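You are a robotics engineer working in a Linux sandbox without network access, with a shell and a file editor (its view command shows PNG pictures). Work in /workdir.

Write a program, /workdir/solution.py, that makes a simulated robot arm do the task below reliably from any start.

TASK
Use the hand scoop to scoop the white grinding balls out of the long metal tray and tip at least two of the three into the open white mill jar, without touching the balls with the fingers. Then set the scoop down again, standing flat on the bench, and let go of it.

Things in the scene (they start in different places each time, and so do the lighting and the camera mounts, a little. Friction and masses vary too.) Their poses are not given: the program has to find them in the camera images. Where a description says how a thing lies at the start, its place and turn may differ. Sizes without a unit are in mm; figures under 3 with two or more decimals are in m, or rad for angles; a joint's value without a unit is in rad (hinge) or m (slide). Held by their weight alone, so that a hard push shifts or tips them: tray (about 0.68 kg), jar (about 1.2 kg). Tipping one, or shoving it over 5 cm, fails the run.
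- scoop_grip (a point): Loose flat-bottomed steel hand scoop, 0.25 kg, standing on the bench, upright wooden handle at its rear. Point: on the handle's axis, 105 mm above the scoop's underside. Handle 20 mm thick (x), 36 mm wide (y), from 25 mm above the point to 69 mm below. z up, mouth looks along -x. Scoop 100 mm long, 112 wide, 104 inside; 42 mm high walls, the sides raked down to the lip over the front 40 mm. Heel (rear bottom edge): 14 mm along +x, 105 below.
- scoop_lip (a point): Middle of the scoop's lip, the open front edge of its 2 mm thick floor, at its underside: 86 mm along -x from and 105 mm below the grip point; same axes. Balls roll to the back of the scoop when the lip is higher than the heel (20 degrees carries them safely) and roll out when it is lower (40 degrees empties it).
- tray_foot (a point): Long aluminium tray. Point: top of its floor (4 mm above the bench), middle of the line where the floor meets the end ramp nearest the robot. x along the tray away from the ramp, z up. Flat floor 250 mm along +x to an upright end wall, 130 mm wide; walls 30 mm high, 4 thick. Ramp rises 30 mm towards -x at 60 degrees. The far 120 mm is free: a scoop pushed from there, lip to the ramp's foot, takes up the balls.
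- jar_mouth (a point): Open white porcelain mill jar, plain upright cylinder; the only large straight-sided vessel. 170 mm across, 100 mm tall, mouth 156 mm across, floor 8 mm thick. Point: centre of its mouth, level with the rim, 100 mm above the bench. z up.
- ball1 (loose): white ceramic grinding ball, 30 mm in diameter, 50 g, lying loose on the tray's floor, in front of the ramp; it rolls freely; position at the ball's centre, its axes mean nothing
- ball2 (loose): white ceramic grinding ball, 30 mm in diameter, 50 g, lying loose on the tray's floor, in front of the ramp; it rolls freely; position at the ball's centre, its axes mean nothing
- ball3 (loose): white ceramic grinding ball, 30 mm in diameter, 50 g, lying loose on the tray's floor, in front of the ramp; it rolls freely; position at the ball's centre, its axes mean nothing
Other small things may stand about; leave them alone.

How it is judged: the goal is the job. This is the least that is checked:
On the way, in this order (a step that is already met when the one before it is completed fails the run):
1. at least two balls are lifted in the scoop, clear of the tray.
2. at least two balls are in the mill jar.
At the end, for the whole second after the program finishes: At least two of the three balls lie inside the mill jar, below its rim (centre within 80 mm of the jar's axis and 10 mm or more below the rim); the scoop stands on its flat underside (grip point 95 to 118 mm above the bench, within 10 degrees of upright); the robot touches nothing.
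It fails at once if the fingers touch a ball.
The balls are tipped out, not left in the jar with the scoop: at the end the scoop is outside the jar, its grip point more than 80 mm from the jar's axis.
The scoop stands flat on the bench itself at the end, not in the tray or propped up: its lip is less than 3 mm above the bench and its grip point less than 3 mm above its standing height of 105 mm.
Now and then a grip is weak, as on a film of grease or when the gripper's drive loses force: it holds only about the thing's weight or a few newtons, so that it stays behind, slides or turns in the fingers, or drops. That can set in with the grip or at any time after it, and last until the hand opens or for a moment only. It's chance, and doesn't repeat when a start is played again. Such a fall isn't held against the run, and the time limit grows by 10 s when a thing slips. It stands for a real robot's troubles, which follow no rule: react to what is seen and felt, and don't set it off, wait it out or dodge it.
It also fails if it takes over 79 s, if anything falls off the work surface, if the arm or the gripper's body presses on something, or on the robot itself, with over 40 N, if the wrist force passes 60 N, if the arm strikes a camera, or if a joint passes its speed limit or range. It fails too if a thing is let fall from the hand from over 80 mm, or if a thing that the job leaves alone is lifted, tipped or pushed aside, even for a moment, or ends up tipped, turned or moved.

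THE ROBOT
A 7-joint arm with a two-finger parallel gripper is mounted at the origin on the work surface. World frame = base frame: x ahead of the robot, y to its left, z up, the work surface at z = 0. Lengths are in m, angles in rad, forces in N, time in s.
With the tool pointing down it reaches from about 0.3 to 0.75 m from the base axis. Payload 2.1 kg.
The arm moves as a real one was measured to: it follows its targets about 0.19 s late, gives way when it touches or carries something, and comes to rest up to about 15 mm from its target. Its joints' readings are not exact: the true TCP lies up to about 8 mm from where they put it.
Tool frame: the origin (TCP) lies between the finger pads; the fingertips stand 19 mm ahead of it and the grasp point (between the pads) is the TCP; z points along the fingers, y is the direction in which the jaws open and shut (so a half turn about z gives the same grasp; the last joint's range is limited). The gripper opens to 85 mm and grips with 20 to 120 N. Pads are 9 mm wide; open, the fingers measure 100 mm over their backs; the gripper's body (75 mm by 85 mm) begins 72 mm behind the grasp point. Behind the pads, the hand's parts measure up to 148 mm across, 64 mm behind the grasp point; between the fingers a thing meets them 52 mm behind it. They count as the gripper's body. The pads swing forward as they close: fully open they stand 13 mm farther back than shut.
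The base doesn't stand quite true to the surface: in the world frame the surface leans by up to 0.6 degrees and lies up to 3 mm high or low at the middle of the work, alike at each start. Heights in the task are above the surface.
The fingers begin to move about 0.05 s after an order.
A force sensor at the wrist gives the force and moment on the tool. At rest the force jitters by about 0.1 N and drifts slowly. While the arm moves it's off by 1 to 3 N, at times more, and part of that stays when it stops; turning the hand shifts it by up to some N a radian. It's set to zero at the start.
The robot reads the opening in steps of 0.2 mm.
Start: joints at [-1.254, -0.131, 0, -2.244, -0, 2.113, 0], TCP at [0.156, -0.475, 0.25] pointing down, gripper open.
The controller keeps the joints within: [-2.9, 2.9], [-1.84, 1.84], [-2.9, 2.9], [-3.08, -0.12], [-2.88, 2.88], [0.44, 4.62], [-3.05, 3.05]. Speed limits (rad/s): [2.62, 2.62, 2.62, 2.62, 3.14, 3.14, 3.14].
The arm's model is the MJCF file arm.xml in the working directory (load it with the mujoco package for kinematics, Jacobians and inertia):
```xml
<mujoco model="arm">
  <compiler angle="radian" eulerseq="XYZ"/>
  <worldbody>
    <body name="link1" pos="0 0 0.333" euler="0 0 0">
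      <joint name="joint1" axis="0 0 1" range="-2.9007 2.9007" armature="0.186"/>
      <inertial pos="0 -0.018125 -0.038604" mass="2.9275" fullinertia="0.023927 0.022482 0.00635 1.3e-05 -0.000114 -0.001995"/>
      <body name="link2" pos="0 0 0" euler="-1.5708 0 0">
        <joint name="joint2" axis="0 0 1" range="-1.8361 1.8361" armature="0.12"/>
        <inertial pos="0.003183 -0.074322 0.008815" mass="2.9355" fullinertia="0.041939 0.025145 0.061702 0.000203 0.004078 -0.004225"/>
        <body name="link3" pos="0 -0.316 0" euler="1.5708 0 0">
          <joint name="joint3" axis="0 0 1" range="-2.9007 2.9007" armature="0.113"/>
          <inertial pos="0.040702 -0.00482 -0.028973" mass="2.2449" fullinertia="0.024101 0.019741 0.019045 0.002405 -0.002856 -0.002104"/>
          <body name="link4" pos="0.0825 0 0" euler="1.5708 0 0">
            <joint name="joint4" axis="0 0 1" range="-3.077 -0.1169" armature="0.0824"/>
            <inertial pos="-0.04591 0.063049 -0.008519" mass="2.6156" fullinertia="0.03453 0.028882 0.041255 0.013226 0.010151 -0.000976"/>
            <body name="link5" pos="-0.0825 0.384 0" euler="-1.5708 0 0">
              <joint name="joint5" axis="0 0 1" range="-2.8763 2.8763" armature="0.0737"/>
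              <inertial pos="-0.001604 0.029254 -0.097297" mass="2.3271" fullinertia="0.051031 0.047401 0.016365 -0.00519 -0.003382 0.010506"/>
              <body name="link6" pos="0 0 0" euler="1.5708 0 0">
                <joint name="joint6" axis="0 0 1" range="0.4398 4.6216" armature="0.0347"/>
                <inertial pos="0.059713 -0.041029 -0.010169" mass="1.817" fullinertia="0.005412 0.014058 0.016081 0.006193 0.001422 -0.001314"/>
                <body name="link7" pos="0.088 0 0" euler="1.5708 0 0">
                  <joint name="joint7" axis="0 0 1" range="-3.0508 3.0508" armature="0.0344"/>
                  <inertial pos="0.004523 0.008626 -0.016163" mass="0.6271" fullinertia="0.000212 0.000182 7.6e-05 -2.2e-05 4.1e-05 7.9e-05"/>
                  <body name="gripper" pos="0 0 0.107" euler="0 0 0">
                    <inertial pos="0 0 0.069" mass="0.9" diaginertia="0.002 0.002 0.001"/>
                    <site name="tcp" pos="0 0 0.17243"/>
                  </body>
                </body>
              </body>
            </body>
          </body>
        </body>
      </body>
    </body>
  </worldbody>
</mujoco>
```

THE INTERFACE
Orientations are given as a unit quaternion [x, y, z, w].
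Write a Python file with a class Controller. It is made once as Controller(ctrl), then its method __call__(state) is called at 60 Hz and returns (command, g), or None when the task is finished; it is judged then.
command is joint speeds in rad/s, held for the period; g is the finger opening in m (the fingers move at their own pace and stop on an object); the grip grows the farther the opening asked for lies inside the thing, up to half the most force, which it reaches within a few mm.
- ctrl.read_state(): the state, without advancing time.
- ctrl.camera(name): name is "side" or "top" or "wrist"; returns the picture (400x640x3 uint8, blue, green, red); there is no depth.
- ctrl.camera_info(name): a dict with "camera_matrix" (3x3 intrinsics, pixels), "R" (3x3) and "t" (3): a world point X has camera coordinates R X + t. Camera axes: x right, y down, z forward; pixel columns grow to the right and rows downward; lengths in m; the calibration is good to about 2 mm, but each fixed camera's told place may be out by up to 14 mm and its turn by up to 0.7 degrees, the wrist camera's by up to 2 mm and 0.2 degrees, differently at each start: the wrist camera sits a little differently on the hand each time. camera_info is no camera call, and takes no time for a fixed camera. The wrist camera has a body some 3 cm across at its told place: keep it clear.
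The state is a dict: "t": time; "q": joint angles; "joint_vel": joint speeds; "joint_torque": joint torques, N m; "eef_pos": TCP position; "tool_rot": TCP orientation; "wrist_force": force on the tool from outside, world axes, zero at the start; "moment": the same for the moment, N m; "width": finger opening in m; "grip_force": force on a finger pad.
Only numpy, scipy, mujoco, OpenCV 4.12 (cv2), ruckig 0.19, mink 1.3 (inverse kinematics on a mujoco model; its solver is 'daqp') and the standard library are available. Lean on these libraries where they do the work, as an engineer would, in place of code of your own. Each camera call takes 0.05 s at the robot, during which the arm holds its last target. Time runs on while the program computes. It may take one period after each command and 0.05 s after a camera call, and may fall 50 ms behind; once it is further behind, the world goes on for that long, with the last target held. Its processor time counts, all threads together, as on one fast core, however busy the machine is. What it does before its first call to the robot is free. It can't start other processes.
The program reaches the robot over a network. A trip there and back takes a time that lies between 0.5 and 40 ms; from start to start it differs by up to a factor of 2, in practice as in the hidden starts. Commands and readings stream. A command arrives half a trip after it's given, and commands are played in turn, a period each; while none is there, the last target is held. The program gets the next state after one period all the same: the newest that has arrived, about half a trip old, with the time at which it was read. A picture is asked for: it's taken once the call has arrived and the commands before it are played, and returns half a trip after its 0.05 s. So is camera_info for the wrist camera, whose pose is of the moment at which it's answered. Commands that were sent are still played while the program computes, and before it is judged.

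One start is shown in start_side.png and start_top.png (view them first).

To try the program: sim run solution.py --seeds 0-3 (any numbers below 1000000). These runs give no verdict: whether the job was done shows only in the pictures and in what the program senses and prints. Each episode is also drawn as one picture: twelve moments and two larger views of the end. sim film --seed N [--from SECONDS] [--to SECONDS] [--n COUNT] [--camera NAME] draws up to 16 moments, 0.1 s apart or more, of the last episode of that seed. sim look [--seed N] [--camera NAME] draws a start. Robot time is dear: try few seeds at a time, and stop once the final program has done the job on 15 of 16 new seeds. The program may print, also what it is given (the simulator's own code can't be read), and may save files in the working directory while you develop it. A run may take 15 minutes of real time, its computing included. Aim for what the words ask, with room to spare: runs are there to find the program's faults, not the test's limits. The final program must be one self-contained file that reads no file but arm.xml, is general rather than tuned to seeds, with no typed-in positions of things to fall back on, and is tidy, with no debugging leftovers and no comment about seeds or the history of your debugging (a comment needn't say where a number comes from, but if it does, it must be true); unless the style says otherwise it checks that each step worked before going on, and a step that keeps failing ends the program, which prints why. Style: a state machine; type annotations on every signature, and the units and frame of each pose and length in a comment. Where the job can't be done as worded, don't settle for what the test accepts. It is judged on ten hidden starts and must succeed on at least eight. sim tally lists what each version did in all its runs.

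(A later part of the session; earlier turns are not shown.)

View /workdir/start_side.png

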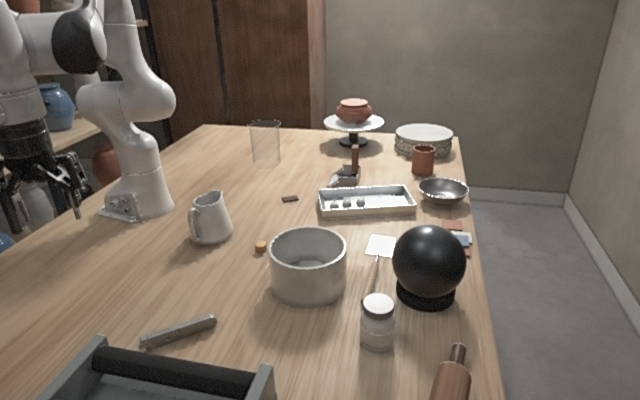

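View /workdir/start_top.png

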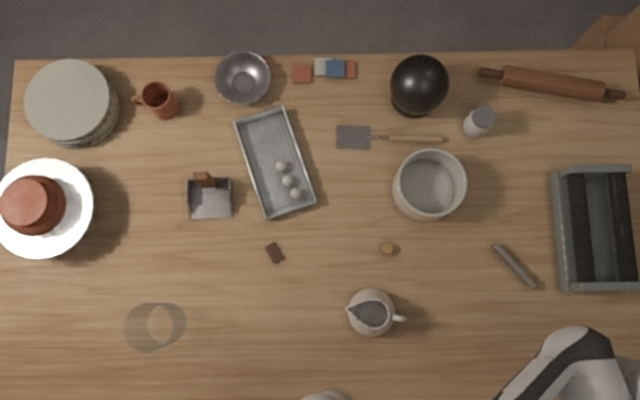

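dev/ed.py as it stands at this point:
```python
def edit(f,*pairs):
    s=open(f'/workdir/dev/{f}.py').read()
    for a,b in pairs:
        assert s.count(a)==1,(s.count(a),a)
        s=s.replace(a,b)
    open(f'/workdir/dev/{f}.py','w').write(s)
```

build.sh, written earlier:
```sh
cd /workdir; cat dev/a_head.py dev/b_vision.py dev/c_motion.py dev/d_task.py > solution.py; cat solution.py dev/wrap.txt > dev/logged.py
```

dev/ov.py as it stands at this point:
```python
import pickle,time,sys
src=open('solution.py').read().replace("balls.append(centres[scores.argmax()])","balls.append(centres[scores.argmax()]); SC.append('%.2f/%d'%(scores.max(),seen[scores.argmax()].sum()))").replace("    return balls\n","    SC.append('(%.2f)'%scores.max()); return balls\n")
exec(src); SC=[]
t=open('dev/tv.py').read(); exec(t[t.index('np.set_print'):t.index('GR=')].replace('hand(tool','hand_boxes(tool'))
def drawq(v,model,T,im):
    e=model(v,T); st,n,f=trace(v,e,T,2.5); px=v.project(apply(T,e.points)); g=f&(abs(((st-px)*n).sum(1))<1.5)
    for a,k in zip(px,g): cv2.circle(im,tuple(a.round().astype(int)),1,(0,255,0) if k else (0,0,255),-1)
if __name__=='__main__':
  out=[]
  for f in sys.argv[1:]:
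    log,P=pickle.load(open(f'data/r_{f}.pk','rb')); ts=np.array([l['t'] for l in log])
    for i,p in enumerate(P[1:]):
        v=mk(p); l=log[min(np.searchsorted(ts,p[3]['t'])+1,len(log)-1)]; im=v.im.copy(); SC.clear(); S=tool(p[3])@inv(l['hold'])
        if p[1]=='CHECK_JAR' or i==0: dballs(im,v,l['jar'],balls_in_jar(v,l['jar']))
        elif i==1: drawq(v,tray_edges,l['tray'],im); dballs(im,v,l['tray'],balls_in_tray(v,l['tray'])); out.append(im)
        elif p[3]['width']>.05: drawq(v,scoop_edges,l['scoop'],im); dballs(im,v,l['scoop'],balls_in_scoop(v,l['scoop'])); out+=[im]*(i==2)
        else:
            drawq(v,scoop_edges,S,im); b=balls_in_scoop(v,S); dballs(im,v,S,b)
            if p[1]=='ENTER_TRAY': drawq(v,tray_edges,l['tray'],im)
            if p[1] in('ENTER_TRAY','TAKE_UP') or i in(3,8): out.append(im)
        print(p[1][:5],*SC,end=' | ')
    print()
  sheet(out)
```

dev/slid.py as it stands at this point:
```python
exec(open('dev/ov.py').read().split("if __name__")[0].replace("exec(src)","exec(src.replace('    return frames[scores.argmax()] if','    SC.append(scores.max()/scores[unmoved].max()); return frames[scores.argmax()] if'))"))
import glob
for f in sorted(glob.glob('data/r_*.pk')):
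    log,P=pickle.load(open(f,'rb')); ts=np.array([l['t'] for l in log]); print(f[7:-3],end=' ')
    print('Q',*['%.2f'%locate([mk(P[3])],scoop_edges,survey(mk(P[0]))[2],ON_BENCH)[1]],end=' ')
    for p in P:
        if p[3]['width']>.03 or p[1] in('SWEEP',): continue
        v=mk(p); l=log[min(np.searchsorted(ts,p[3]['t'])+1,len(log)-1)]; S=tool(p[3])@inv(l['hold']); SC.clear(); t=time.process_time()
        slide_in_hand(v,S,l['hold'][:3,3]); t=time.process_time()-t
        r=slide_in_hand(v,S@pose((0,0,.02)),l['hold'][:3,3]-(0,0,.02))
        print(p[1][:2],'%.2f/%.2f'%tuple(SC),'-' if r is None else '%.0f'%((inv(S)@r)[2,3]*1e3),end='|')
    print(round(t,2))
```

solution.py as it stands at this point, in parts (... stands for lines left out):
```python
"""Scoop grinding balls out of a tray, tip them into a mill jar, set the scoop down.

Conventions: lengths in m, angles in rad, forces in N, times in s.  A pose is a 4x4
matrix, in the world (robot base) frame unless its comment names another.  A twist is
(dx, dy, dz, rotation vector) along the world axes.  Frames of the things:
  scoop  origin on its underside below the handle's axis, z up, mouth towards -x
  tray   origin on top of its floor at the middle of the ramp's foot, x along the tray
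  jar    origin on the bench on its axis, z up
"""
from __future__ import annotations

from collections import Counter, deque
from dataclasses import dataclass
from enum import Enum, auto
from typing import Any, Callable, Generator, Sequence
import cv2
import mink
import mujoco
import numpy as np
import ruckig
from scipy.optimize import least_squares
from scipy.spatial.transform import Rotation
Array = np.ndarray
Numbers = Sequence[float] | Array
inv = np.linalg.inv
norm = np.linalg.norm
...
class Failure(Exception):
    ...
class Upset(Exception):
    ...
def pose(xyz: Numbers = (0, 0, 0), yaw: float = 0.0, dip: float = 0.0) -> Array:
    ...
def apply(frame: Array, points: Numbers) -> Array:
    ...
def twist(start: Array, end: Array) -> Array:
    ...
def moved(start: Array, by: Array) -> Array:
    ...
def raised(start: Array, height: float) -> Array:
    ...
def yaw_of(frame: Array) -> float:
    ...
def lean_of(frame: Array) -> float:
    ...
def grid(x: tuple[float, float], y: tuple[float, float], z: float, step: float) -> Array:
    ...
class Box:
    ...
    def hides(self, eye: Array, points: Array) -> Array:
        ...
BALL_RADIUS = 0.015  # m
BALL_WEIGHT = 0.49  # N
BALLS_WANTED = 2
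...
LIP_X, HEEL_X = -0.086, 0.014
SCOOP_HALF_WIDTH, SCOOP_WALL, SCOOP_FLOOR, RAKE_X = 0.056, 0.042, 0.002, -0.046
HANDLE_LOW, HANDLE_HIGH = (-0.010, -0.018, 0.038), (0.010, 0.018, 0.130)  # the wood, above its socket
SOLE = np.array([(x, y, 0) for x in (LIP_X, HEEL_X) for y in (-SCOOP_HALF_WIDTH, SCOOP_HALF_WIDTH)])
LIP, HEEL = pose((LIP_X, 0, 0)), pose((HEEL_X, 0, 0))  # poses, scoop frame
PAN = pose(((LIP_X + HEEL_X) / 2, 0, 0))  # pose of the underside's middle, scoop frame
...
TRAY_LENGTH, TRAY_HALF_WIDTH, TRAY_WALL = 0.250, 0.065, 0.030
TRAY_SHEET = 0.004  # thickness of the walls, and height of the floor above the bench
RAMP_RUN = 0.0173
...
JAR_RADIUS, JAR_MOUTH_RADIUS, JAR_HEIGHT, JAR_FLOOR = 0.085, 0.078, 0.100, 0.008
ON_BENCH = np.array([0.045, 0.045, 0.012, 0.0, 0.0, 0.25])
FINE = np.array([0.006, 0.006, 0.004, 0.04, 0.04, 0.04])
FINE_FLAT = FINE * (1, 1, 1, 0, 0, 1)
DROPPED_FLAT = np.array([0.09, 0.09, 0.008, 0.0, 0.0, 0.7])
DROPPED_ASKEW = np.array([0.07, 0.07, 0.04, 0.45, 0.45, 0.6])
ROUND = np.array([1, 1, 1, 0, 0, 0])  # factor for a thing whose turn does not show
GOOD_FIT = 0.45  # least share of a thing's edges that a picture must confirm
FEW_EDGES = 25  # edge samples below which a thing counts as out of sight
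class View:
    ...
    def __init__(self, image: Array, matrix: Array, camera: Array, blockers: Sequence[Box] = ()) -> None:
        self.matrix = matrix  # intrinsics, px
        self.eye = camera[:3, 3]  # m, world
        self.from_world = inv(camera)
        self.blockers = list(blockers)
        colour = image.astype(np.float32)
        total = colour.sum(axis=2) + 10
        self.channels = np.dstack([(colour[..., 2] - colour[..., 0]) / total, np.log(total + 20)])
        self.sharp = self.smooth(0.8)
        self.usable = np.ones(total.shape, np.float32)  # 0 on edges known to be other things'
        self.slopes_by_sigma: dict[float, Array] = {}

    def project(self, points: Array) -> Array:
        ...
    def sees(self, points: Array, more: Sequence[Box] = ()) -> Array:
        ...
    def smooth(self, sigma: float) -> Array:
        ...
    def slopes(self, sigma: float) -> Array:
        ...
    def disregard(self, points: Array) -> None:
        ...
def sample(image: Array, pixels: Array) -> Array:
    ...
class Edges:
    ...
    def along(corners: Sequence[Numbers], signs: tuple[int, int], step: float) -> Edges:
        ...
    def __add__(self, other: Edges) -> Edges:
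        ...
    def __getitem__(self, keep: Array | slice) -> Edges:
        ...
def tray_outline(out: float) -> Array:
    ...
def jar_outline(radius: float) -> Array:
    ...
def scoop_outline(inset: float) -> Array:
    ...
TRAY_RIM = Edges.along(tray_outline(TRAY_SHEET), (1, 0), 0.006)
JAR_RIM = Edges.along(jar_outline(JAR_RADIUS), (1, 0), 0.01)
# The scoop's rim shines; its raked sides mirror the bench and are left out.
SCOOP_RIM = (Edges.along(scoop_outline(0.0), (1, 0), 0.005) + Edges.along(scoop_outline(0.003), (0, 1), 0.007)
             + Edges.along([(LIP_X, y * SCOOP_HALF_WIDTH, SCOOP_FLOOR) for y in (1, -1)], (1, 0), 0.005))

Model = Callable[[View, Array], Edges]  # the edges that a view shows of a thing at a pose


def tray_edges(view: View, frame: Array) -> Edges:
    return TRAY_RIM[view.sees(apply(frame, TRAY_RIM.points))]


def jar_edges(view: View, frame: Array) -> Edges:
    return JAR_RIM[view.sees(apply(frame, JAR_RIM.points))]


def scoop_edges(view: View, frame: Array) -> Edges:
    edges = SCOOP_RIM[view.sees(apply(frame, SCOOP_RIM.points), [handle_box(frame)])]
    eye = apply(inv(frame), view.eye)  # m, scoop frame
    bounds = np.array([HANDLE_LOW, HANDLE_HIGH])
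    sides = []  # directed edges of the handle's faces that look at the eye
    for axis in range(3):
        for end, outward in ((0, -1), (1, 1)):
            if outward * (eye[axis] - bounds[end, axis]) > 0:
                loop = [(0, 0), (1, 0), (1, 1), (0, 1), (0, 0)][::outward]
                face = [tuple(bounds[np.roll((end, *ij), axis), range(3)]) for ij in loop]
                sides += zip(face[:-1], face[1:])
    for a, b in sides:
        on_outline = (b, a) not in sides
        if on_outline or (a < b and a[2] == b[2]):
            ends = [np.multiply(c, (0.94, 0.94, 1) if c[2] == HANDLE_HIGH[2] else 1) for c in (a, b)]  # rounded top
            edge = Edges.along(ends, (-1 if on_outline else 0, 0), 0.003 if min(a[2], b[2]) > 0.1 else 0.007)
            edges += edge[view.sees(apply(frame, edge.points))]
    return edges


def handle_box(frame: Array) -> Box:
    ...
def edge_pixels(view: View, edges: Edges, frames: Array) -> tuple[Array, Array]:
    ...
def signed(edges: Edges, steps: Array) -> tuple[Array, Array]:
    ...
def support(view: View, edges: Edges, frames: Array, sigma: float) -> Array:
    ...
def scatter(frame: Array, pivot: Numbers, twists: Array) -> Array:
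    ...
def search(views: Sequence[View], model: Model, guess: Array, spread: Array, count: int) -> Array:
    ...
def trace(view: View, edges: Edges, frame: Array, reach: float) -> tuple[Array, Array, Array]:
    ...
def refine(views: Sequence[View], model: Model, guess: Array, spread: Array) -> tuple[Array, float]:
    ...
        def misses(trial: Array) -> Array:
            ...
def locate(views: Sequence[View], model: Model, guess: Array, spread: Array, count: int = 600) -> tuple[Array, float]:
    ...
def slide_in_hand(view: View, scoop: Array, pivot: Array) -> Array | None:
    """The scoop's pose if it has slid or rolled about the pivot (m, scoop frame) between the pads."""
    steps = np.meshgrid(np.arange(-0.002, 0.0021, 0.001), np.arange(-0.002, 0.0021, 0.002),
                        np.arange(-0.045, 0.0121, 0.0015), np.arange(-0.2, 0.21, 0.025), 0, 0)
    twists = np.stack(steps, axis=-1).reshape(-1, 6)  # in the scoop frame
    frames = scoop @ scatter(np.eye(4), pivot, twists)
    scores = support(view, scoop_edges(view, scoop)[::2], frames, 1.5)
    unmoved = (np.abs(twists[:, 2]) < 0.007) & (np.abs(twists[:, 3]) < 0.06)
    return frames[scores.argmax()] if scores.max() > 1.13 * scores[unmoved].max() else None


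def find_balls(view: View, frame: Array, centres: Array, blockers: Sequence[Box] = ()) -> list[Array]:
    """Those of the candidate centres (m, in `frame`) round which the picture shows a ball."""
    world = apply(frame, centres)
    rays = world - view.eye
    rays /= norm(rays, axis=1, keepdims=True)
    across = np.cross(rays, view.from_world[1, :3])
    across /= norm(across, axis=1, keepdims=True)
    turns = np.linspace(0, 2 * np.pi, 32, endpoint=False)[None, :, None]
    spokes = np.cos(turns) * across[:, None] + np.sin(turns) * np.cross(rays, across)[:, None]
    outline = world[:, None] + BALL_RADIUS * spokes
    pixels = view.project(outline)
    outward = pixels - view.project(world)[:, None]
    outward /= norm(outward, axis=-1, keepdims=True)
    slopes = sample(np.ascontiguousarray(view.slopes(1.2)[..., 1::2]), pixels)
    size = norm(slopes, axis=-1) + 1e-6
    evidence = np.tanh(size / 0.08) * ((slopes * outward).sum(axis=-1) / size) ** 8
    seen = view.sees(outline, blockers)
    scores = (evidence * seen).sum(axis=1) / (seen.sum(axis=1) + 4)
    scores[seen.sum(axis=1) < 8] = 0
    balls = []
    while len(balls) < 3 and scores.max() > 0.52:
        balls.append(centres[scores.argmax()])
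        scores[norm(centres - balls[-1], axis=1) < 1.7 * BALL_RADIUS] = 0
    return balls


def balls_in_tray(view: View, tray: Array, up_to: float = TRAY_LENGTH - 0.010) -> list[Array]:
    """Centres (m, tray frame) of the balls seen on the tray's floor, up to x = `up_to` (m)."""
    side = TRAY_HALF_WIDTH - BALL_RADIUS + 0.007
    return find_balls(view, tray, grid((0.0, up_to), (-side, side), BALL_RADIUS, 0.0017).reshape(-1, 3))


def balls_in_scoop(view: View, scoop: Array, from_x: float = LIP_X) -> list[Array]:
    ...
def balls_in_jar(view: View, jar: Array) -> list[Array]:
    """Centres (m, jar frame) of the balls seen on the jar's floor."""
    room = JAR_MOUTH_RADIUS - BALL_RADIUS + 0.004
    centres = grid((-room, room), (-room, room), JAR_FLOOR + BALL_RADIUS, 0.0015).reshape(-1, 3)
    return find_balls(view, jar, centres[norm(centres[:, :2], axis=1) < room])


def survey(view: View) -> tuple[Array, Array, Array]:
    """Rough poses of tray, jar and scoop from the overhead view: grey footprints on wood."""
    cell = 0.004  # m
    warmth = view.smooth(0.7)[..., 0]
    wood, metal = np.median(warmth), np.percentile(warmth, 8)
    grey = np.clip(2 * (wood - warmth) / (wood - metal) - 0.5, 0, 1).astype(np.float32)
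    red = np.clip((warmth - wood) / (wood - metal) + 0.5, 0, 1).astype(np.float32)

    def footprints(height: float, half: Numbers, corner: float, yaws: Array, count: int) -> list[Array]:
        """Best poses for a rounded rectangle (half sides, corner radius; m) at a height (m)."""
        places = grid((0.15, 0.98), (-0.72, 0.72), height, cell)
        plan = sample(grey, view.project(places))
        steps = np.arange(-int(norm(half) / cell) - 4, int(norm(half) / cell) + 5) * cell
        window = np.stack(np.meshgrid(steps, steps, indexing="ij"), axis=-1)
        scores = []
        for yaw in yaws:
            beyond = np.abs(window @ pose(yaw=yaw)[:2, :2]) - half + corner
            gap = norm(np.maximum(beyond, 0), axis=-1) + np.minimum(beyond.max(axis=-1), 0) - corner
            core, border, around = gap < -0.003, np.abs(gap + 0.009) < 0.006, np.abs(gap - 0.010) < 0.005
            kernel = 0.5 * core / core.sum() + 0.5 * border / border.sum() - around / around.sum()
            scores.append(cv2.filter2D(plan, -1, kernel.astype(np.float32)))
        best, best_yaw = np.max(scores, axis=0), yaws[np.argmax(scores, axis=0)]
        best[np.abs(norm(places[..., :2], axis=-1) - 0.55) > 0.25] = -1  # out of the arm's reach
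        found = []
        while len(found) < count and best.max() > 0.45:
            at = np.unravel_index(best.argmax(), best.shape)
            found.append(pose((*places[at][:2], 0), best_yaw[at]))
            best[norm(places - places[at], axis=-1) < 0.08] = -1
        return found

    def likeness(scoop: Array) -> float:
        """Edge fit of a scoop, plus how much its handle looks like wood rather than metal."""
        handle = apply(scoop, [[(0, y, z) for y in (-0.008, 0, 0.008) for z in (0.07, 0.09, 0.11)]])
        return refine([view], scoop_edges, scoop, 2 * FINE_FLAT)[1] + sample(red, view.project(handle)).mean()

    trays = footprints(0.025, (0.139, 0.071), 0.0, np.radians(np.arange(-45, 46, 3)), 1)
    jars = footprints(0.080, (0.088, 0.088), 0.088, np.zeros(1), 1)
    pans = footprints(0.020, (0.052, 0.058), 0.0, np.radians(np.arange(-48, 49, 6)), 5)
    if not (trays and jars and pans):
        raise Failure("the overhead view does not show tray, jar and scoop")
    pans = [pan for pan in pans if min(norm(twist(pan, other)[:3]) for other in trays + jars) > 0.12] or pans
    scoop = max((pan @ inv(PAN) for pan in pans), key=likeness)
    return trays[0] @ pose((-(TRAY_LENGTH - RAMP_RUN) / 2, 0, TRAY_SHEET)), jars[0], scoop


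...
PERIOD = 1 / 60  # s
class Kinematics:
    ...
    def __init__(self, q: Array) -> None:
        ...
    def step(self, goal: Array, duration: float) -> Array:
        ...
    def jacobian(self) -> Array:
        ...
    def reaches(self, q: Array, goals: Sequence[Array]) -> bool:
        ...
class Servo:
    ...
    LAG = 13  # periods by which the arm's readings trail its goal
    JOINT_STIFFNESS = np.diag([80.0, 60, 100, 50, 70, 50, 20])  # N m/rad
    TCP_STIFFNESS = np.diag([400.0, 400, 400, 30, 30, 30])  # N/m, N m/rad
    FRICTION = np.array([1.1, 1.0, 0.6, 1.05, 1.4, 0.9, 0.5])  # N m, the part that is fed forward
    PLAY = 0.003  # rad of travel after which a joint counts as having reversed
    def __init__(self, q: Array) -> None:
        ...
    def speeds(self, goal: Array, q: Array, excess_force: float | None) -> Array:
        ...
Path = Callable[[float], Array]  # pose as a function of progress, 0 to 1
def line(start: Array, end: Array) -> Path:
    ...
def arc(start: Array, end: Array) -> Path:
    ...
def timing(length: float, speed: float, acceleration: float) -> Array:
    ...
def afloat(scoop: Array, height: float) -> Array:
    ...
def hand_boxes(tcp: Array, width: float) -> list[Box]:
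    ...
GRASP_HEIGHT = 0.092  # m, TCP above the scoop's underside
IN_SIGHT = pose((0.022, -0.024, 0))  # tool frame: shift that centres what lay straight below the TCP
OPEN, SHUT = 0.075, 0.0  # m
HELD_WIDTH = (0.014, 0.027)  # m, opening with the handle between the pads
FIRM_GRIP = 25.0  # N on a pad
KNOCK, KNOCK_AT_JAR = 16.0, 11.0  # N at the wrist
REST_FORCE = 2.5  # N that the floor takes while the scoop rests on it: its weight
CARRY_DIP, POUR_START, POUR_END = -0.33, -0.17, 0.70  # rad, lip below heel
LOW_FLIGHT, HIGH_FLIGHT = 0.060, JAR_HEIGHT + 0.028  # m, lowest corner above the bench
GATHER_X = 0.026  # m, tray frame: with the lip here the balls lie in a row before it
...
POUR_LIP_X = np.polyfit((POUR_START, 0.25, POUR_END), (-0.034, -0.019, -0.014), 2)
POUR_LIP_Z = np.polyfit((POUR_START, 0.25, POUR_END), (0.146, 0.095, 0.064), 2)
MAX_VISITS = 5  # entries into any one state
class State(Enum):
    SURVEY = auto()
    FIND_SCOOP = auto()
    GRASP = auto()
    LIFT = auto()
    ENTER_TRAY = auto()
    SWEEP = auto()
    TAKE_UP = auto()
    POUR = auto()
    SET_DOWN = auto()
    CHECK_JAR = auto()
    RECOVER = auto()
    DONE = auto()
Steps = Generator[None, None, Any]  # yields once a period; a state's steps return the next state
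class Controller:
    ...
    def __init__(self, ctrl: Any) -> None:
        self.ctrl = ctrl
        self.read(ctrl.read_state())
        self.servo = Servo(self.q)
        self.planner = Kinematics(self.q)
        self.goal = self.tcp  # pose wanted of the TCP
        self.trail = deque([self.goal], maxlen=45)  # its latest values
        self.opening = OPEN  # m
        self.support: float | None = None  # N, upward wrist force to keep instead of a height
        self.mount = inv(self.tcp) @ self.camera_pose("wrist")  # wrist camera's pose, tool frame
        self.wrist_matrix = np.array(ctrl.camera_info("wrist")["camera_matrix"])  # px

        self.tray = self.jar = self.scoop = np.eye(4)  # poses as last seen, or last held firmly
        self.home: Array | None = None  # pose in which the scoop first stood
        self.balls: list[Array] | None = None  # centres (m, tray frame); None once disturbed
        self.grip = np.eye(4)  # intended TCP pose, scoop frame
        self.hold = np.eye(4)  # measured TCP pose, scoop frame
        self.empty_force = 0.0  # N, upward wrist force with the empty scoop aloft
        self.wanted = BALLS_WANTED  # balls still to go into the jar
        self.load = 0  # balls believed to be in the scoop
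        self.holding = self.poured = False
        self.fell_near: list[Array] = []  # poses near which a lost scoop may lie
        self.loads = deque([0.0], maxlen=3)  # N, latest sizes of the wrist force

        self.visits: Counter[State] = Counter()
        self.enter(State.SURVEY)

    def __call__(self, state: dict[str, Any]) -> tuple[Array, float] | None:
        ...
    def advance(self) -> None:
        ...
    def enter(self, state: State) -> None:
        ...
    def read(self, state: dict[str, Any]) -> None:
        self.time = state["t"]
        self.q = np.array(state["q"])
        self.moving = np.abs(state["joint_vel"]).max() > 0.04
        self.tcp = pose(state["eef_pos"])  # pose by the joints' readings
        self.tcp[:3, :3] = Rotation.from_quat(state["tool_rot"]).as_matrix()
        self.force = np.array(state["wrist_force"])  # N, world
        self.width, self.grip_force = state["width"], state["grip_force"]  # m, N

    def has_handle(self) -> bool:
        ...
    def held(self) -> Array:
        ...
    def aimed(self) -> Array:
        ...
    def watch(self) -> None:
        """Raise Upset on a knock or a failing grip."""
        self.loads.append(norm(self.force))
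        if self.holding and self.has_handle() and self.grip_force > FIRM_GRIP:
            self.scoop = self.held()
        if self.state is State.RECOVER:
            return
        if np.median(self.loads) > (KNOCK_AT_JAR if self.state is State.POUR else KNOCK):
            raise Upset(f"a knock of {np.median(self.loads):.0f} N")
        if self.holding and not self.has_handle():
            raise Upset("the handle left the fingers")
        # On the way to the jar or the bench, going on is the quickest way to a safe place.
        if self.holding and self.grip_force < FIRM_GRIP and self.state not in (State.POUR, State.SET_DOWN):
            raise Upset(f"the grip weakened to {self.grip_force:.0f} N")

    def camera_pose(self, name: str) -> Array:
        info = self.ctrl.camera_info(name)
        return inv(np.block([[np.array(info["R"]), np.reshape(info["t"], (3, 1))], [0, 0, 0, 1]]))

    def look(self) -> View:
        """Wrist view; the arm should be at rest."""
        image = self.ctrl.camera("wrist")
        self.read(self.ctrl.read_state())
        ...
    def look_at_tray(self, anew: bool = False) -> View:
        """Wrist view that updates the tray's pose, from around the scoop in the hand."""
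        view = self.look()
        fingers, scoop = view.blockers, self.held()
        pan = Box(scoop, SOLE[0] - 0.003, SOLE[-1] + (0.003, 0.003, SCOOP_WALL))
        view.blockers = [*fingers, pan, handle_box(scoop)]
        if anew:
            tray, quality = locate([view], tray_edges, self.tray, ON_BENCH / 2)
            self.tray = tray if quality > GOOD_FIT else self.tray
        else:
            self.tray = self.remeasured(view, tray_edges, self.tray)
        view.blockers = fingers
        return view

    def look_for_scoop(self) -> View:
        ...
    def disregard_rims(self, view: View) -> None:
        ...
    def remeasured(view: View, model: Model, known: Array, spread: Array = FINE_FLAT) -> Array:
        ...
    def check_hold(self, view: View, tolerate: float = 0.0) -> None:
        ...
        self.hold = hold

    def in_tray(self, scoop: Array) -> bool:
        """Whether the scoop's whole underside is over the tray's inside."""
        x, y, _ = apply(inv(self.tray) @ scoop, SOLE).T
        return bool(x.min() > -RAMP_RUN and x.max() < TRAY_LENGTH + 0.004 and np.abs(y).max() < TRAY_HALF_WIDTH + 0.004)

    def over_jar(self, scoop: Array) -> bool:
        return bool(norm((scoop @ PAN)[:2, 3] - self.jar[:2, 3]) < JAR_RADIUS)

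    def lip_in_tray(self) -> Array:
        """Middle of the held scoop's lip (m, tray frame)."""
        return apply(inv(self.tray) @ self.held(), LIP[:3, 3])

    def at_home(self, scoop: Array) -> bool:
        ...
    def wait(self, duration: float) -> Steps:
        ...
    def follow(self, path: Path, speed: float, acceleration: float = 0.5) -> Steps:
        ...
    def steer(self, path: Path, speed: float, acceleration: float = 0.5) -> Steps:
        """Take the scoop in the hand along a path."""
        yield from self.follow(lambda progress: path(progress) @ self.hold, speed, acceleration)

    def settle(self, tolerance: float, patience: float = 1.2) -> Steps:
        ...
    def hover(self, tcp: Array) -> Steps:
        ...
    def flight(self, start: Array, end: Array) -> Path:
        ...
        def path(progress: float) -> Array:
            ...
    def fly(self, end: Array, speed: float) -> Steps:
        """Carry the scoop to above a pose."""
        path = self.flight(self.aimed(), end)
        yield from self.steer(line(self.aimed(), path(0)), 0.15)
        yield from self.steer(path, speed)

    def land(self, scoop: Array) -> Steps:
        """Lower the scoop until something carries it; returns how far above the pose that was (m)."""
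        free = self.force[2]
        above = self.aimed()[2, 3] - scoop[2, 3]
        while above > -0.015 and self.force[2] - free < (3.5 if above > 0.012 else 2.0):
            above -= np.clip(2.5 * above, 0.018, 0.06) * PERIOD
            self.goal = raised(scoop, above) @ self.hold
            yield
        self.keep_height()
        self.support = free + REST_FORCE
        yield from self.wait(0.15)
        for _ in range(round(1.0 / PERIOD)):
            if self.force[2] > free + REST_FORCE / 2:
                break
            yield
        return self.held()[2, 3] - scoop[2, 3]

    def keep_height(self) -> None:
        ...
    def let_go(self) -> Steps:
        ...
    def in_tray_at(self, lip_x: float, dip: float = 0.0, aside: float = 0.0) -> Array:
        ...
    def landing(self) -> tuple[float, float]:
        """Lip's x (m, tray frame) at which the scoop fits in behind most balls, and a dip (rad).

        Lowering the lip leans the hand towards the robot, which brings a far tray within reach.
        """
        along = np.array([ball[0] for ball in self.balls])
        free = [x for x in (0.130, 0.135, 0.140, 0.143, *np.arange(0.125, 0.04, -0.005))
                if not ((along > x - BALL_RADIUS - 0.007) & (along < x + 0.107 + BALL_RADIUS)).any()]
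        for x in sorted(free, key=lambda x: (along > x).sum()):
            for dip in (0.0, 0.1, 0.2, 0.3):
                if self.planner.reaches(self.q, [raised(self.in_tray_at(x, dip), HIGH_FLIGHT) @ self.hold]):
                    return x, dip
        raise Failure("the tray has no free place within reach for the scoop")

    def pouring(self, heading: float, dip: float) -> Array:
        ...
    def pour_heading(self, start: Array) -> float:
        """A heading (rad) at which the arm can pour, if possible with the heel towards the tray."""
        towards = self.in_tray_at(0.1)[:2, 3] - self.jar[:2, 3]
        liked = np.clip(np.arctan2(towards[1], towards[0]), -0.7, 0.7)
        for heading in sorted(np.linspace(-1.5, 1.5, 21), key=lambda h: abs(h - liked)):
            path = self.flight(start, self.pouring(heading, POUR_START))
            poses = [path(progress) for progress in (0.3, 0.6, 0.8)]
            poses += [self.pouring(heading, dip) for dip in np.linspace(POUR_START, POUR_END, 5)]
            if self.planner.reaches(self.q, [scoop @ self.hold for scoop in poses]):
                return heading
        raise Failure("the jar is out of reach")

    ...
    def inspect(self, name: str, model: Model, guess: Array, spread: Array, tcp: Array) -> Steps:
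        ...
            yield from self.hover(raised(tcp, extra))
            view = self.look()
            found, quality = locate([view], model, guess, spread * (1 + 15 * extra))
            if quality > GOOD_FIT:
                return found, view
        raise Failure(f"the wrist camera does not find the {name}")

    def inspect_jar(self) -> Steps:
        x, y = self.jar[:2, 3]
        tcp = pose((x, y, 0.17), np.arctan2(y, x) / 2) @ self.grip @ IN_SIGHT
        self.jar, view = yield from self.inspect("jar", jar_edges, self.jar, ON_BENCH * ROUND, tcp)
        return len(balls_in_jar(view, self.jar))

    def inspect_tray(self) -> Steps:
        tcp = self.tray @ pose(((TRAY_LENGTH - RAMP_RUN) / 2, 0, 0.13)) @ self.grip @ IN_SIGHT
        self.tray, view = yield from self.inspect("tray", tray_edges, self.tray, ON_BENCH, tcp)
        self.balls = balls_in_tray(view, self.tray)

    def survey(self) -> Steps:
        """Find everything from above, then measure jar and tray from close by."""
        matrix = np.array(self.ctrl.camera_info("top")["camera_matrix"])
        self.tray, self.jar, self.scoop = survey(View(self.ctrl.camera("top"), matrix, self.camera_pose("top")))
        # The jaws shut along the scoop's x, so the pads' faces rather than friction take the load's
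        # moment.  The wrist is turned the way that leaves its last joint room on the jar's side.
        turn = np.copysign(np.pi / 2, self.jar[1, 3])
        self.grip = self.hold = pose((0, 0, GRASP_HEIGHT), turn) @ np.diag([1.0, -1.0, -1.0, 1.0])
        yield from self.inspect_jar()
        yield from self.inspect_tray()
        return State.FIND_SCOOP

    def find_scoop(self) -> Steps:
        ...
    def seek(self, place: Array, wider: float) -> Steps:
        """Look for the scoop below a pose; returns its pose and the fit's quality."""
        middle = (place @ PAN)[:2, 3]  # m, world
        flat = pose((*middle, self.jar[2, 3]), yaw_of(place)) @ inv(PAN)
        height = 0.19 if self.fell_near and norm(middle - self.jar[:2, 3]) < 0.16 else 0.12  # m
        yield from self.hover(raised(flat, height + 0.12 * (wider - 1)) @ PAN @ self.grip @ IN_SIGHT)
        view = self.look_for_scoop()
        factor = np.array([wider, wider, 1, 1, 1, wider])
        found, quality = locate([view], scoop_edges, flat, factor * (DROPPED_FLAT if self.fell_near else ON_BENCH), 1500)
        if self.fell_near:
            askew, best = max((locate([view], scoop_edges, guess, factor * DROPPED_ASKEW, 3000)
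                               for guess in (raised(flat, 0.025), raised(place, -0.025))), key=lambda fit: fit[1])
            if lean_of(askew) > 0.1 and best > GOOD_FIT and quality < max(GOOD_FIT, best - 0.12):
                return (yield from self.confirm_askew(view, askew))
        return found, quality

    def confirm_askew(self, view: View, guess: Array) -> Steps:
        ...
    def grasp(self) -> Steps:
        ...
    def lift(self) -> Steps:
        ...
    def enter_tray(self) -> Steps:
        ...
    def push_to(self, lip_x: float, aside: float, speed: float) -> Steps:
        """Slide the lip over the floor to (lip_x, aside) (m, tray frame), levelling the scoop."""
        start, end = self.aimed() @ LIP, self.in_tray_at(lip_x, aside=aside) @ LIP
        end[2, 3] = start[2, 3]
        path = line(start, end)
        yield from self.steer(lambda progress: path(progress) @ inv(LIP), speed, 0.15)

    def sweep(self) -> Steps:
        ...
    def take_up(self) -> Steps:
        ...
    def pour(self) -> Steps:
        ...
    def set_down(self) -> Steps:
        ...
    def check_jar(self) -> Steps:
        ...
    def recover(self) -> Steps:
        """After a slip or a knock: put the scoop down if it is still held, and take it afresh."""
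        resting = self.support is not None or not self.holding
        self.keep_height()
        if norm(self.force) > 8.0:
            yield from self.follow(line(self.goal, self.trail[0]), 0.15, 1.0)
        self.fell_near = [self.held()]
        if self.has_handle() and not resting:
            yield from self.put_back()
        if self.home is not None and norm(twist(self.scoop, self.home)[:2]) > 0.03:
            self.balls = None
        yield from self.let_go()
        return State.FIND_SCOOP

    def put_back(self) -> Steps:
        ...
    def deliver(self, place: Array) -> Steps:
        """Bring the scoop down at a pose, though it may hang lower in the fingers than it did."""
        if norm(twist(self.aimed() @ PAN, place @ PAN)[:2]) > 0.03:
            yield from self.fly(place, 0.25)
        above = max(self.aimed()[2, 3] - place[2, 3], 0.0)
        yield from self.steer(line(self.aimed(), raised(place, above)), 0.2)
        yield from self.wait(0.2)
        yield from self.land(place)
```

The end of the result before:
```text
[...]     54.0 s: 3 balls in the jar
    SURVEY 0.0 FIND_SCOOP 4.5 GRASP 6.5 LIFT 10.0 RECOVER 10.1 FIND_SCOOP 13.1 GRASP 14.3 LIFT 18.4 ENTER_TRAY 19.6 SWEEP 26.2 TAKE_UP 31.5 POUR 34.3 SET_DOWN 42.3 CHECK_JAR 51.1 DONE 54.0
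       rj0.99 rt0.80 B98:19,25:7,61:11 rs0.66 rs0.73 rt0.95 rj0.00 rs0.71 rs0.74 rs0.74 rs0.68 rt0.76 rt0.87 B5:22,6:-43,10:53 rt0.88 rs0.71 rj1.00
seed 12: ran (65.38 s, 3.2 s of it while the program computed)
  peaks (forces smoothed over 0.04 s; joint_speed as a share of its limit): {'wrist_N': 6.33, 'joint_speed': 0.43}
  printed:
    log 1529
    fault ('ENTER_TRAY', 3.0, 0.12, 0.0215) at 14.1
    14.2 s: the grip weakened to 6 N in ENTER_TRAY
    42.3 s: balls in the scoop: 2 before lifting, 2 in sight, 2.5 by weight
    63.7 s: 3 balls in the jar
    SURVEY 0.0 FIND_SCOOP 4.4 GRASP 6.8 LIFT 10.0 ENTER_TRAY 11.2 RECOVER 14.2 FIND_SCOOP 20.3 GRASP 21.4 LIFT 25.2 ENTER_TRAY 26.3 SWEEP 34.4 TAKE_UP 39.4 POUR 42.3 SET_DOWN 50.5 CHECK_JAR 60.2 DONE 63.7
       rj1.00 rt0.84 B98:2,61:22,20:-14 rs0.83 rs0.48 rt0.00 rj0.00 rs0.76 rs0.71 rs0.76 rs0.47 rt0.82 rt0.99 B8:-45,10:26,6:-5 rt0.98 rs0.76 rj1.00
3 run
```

```bash
cd /workdir; cat > dev/fp.py <<'E'
exec(open('dev/ov.py').read().split("if __name__")[0])
import glob
E=[];J=[];J0=[];T=[]
for f in sorted(glob.glob('data/r_*.pk')):
    log,P=pickle.load(open(f,'rb')); ts=np.array([l['t'] for l in log]); po=[p for p in P if p[1]=='POUR']
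    for i,p in enumerate(P):
        l=log[min(np.searchsorted(ts,p[3]['t'])+1,len(log)-1)]; SC.clear()
        if (p[1] in('LIFT','SET_DOWN') or (p[1]=='POUR' and p is not po[0])) and .014<p[3]['width']<.03: balls_in_scoop(mk(p),tool(p[3])@inv(l['hold'])); E.append(SC[0])
        if p[1]=='CHECK_JAR': balls_in_jar(mk(p),l['jar']); J.append(' '.join(x[:5] for x in SC[1:]))
        if i==2: balls_in_tray(mk(p),l['tray']); T.append(' '.join(x[:5] for x in SC[2:]))
print(sorted(x.strip('(') for x in E)[-8:],len(E)); print(J); print(T)
E
python3 dev/fp.py
```

```text
['0.44)', '0.44)', '0.45)', '0.45)', '0.46)', '0.46)', '0.47)', '0.49)'] 43
['0.78/ 0.68/ (0.28', '0.72/ 0.67/ (0.30', '0.71/ 0.69/ (0.31', '0.74/ 0.70/ (0.34', '0.69/ 0.68/ (0.35', '0.71/ 0.68/ (0.33', '0.72/ 0.70/ (0.32', '0.72/ 0.68/ (0.38', '0.75/ 0.73/ (0.32', '0.72/ 0.65/ (0.34', '0.77/ 0.75/ (0.30', '0.73/ 0.69/ (0.34', '0.70/ 0.70/ (0.37', '0.68/ 0.62/ (0.36']
['0.66/ (0.34', '0.74/ (0.42', '0.62/ (0.47', '0.73/ (0.40', '0.74/ (0.45', '0.70/ (0.35', '0.72/ (0.44', '0.75/ (0.44', '0.63/ (0.45', '0.61/ (0.41', '0.64/ (0.38', '0.83/ (0.39', '0.81/ (0.37', '0.62/ (0.42', '0.75/ (0.37', '0.64/ (0.49']
```

```bash
cd /workdir/dev; python3 - <<'E'
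from ed import edit
edit('b_vision',("scores.max() > 0.52","scores.max() > 0.55"),("def survey(view","def rough_poses(view"),
("def tray_edges(view: View, frame: Array) -> Edges:\n","def tray_edges(view: View, frame: Array) -> Edges:\n    \"\"\"The visible rim of a tray at a pose.\"\"\"\n"),
("def jar_edges(view: View, frame: Array) -> Edges:\n","def jar_edges(view: View, frame: Array) -> Edges:\n    \"\"\"The visible rim of a jar at a pose.\"\"\"\n"),
("def scoop_edges(view: View, frame: Array) -> Edges:\n","def scoop_edges(view: View, frame: Array) -> Edges:\n    \"\"\"The visible lip, rim and handle of a scoop at a pose.\"\"\"\n"),
("# in the scoop frame","# m and rad, scoop frame"),
("""        self.matrix = matrix  # intrinsics, px""","""        \"\"\"`camera` is the camera's pose, world.\"\"\"
        self.matrix = matrix  # intrinsics, px"""),
("\"\"\"Those of the candidate centres (m, in `frame`) round which the picture shows a ball.\"\"\"","\"\"\"Those of the candidate centres (m, in `frame`) round which the picture shows a ball's outline.\"\"\""),
("    scores[seen.sum(axis=1) < 8] = 0\n","    scores[seen.sum(axis=1) < 8] = 0  # under a quarter of the outline in sight\n"),
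("(0.04, 0.04, 0.04)" if False else "    side = TRAY_HALF_WIDTH - BALL_RADIUS + 0.007","    side = TRAY_HALF_WIDTH - BALL_RADIUS + 0.007  # m"),
("BALL_RADIUS + 0.004\n","BALL_RADIUS + 0.004  # m\n"),
)
s=open('d_task.py').read().replace("self.loads","self.recent_forces").replace("= survey(View(","= rough_poses(View(")
open('d_task.py','w').write(s)
edit('d_task',("while above > -0.015 and","while above > -0.025 and"),
("        free = self.force[2]\n        above = self.aimed()[2, 3] - scoop[2, 3]\n","        free = self.force[2]  # N\n        above = self.aimed()[2, 3] - scoop[2, 3]  # m\n"),
("norm(self.force) > 8.0","norm(self.force) > KNOCK / 2"),
("        self.time = state[\"t\"]\n        self.q = np.array(state[\"q\"])\n","        self.time = state[\"t\"]  # s\n        self.q = np.array(state[\"q\"])  # rad\n"),
("    def camera_pose(self, name: str) -> Array:\n","    def camera_pose(self, name: str) -> Array:\n        \"\"\"Told pose of a camera, world.\"\"\"\n"),
("    def over_jar(self, scoop: Array) -> bool:\n","    def over_jar(self, scoop: Array) -> bool:\n        \"\"\"Whether the middle of a scoop at this pose is in or above the jar.\"\"\"\n"),
("    def inspect_jar(self) -> Steps:\n        x, y = self.jar[:2, 3]\n","    def inspect_jar(self) -> Steps:\n        \"\"\"Measure the jar from above; returns the number of balls in it.\"\"\"\n        x, y = self.jar[:2, 3]  # m, world\n"),
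("    def inspect_tray(self) -> Steps:\n","    def inspect_tray(self) -> Steps:\n        \"\"\"Measure the tray and the balls in it from above.\"\"\"\n"),
("Carry the scoop to above a pose.","Carry the scoop to above a pose, at a speed (m/s)."),
("Take the scoop in the hand along a path.","Take the scoop in the hand along a path, at m/s and m/s^2."),
("(m, tray frame), levelling the scoop.","(m, tray frame) at a speed (m/s), levelling the scoop."),
("Look for the scoop below a pose; returns its pose and the fit's quality.","Look for the scoop below a pose, `wider` times as far as usual; returns its pose and the fit's quality."),
("        along = np.array([ball[0] for ball in self.balls])\n","        along = np.array([ball[0] for ball in self.balls])  # m, tray frame\n"),
("        towards = self.in_tray_at(0.1)[:2, 3] - self.jar[:2, 3]\n","        towards = self.in_tray_at(0.1)[:2, 3] - self.jar[:2, 3]  # m, world\n"),
("        above = max(self.aimed()[2, 3] - place[2, 3], 0.0)\n","        above = max(self.aimed()[2, 3] - place[2, 3], 0.0)  # m\n"),
("Bring the scoop down at a pose, though it may hang lower in the fingers than it did.","Carry the scoop over a pose if it is not there yet, and land it."),
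("Wrist view that updates the tray's pose, from around the scoop in the hand.","Wrist view that updates the tray's pose from around the held scoop; `anew` searches further."),
)
edit('a_head',("Frames of the things:","Bare numbers in calls are in these units.\nFrames of the things:"))
E
sh build.sh; cd ..; python3 -m py_compile solution.py; wc -l solution.py; awk 'length>125' solution.py; head -12 solution.py; grep -n "seed\|debug" solution.py; sim run solution.py --seeds 100-107
```

```text
1204 solution.py
"""Scoop grinding balls out of a tray, tip them into a mill jar, set the scoop down.

Conventions: lengths in m, angles in rad, forces in N, times in s.  A pose is a 4x4
matrix, in the world (robot base) frame unless its comment names another.  A twist is
(dx, dy, dz, rotation vector) along the world axes.  Bare numbers in calls are in these units.
Frames of the things:
  scoop  origin on its underside below the handle's axis, z up, mouth towards -x
  tray   origin on top of its floor at the middle of the ramp's foot, x along the tray
  jar    origin on the bench on its axis, z up
"""
from __future__ import annotations

seed 100: ran (50.35 s, 2.17 s of it while the program computed)
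  peaks (forces smoothed over 0.04 s; joint_speed as a share of its limit): {'wrist_N': 5.37, 'joint_speed': 0.47}
  printed:
    28.1 s: balls in the scoop: 3 before lifting, 1 in sight, 2.8 by weight
    48.8 s: 3 balls in the jar
seed 101: ran (48.84 s, 2.19 s of it while the program computed)
  peaks (forces smoothed over 0.04 s; joint_speed as a share of its limit): {'wrist_N': 5.09, 'joint_speed': 0.43}
  printed:
    27.3 s: balls in the scoop: 3 before lifting, 1 in sight, 2.3 by weight
    47.3 s: 3 balls in the jar
seed 102: ran (48.74 s, 2.32 s of it while the program computed)
  peaks (forces smoothed over 0.04 s; joint_speed as a share of its limit): {'wrist_N': 4.35, 'joint_speed': 0.35}
  printed:
    26.9 s: balls in the scoop: 3 before lifting, 1 in sight, 3.2 by weight
    47.2 s: 3 balls in the jar
seed 103: ran (49.12 s, 2.21 s of it while the program computed)
  peaks (forces smoothed over 0.04 s; joint_speed as a share of its limit): {'wrist_N': 4.33, 'joint_speed': 0.4}
  printed:
    27.1 s: balls in the scoop: 0 before lifting, 2 in sight, 3.5 by weight
    47.6 s: 3 balls in the jar
seed 104: ran (48.25 s, 2.27 s of it while the program computed)
  peaks (forces smoothed over 0.04 s; joint_speed as a share of its limit): {'wrist_N': 4.52, 'joint_speed': 0.46}
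  printed:
    26.5 s: balls in the scoop: 2 before lifting, 2 in sight, 3.4 by weight
    46.7 s: 3 balls in the jar
seed 105: ran (47.93 s, 2.07 s of it while the program computed)
  peaks (forces smoothed over 0.04 s; joint_speed as a share of its limit): {'wrist_N': 4.85, 'joint_speed': 0.45}
  printed:
    25.7 s: balls in the scoop: 3 before lifting, 2 in sight, 3.5 by weight
    46.4 s: 3 balls in the jar
seed 106: ran (47.12 s, 2.13 s of it while the program computed)
  peaks (forces smoothed over 0.04 s; joint_speed as a share of its limit): {'wrist_N': 4.7, 'joint_speed': 0.47}
  printed:
    25.2 s: balls in the scoop: 1 before lifting, 2 in sight, 1.6 by weight
    45.6 s: 3 balls in the jar
seed 107: ran (46.62 s, 2.12 s of it while the program computed)
  peaks (forces smoothed over 0.04 s; joint_speed as a share of its limit): {'wrist_N': 4.87, 'joint_speed': 0.4}
  printed:
    25.7 s: balls in the scoop: 2 before lifting, 1 in sight, 1.6 by weight
    45.1 s: 2 balls in the jar
seed 100 drawn, picture: /workdir/pics/film_49_100.png
seed 101 drawn, picture: /workdir/pics/film_49_101.png
seed 102 drawn, picture: /workdir/pics/film_49_102.png
seed 103 drawn, picture: /workdir/pics/film_49_103.png
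seed 104 drawn, picture: /workdir/pics/film_49_104.png
seed 105 drawn, picture: /workdir/pics/film_49_105.png
seed 106 drawn, picture: /workdir/pics/film_49_106.png
seed 107 drawn, picture: /workdir/pics/film_49_107.png
8 run
```

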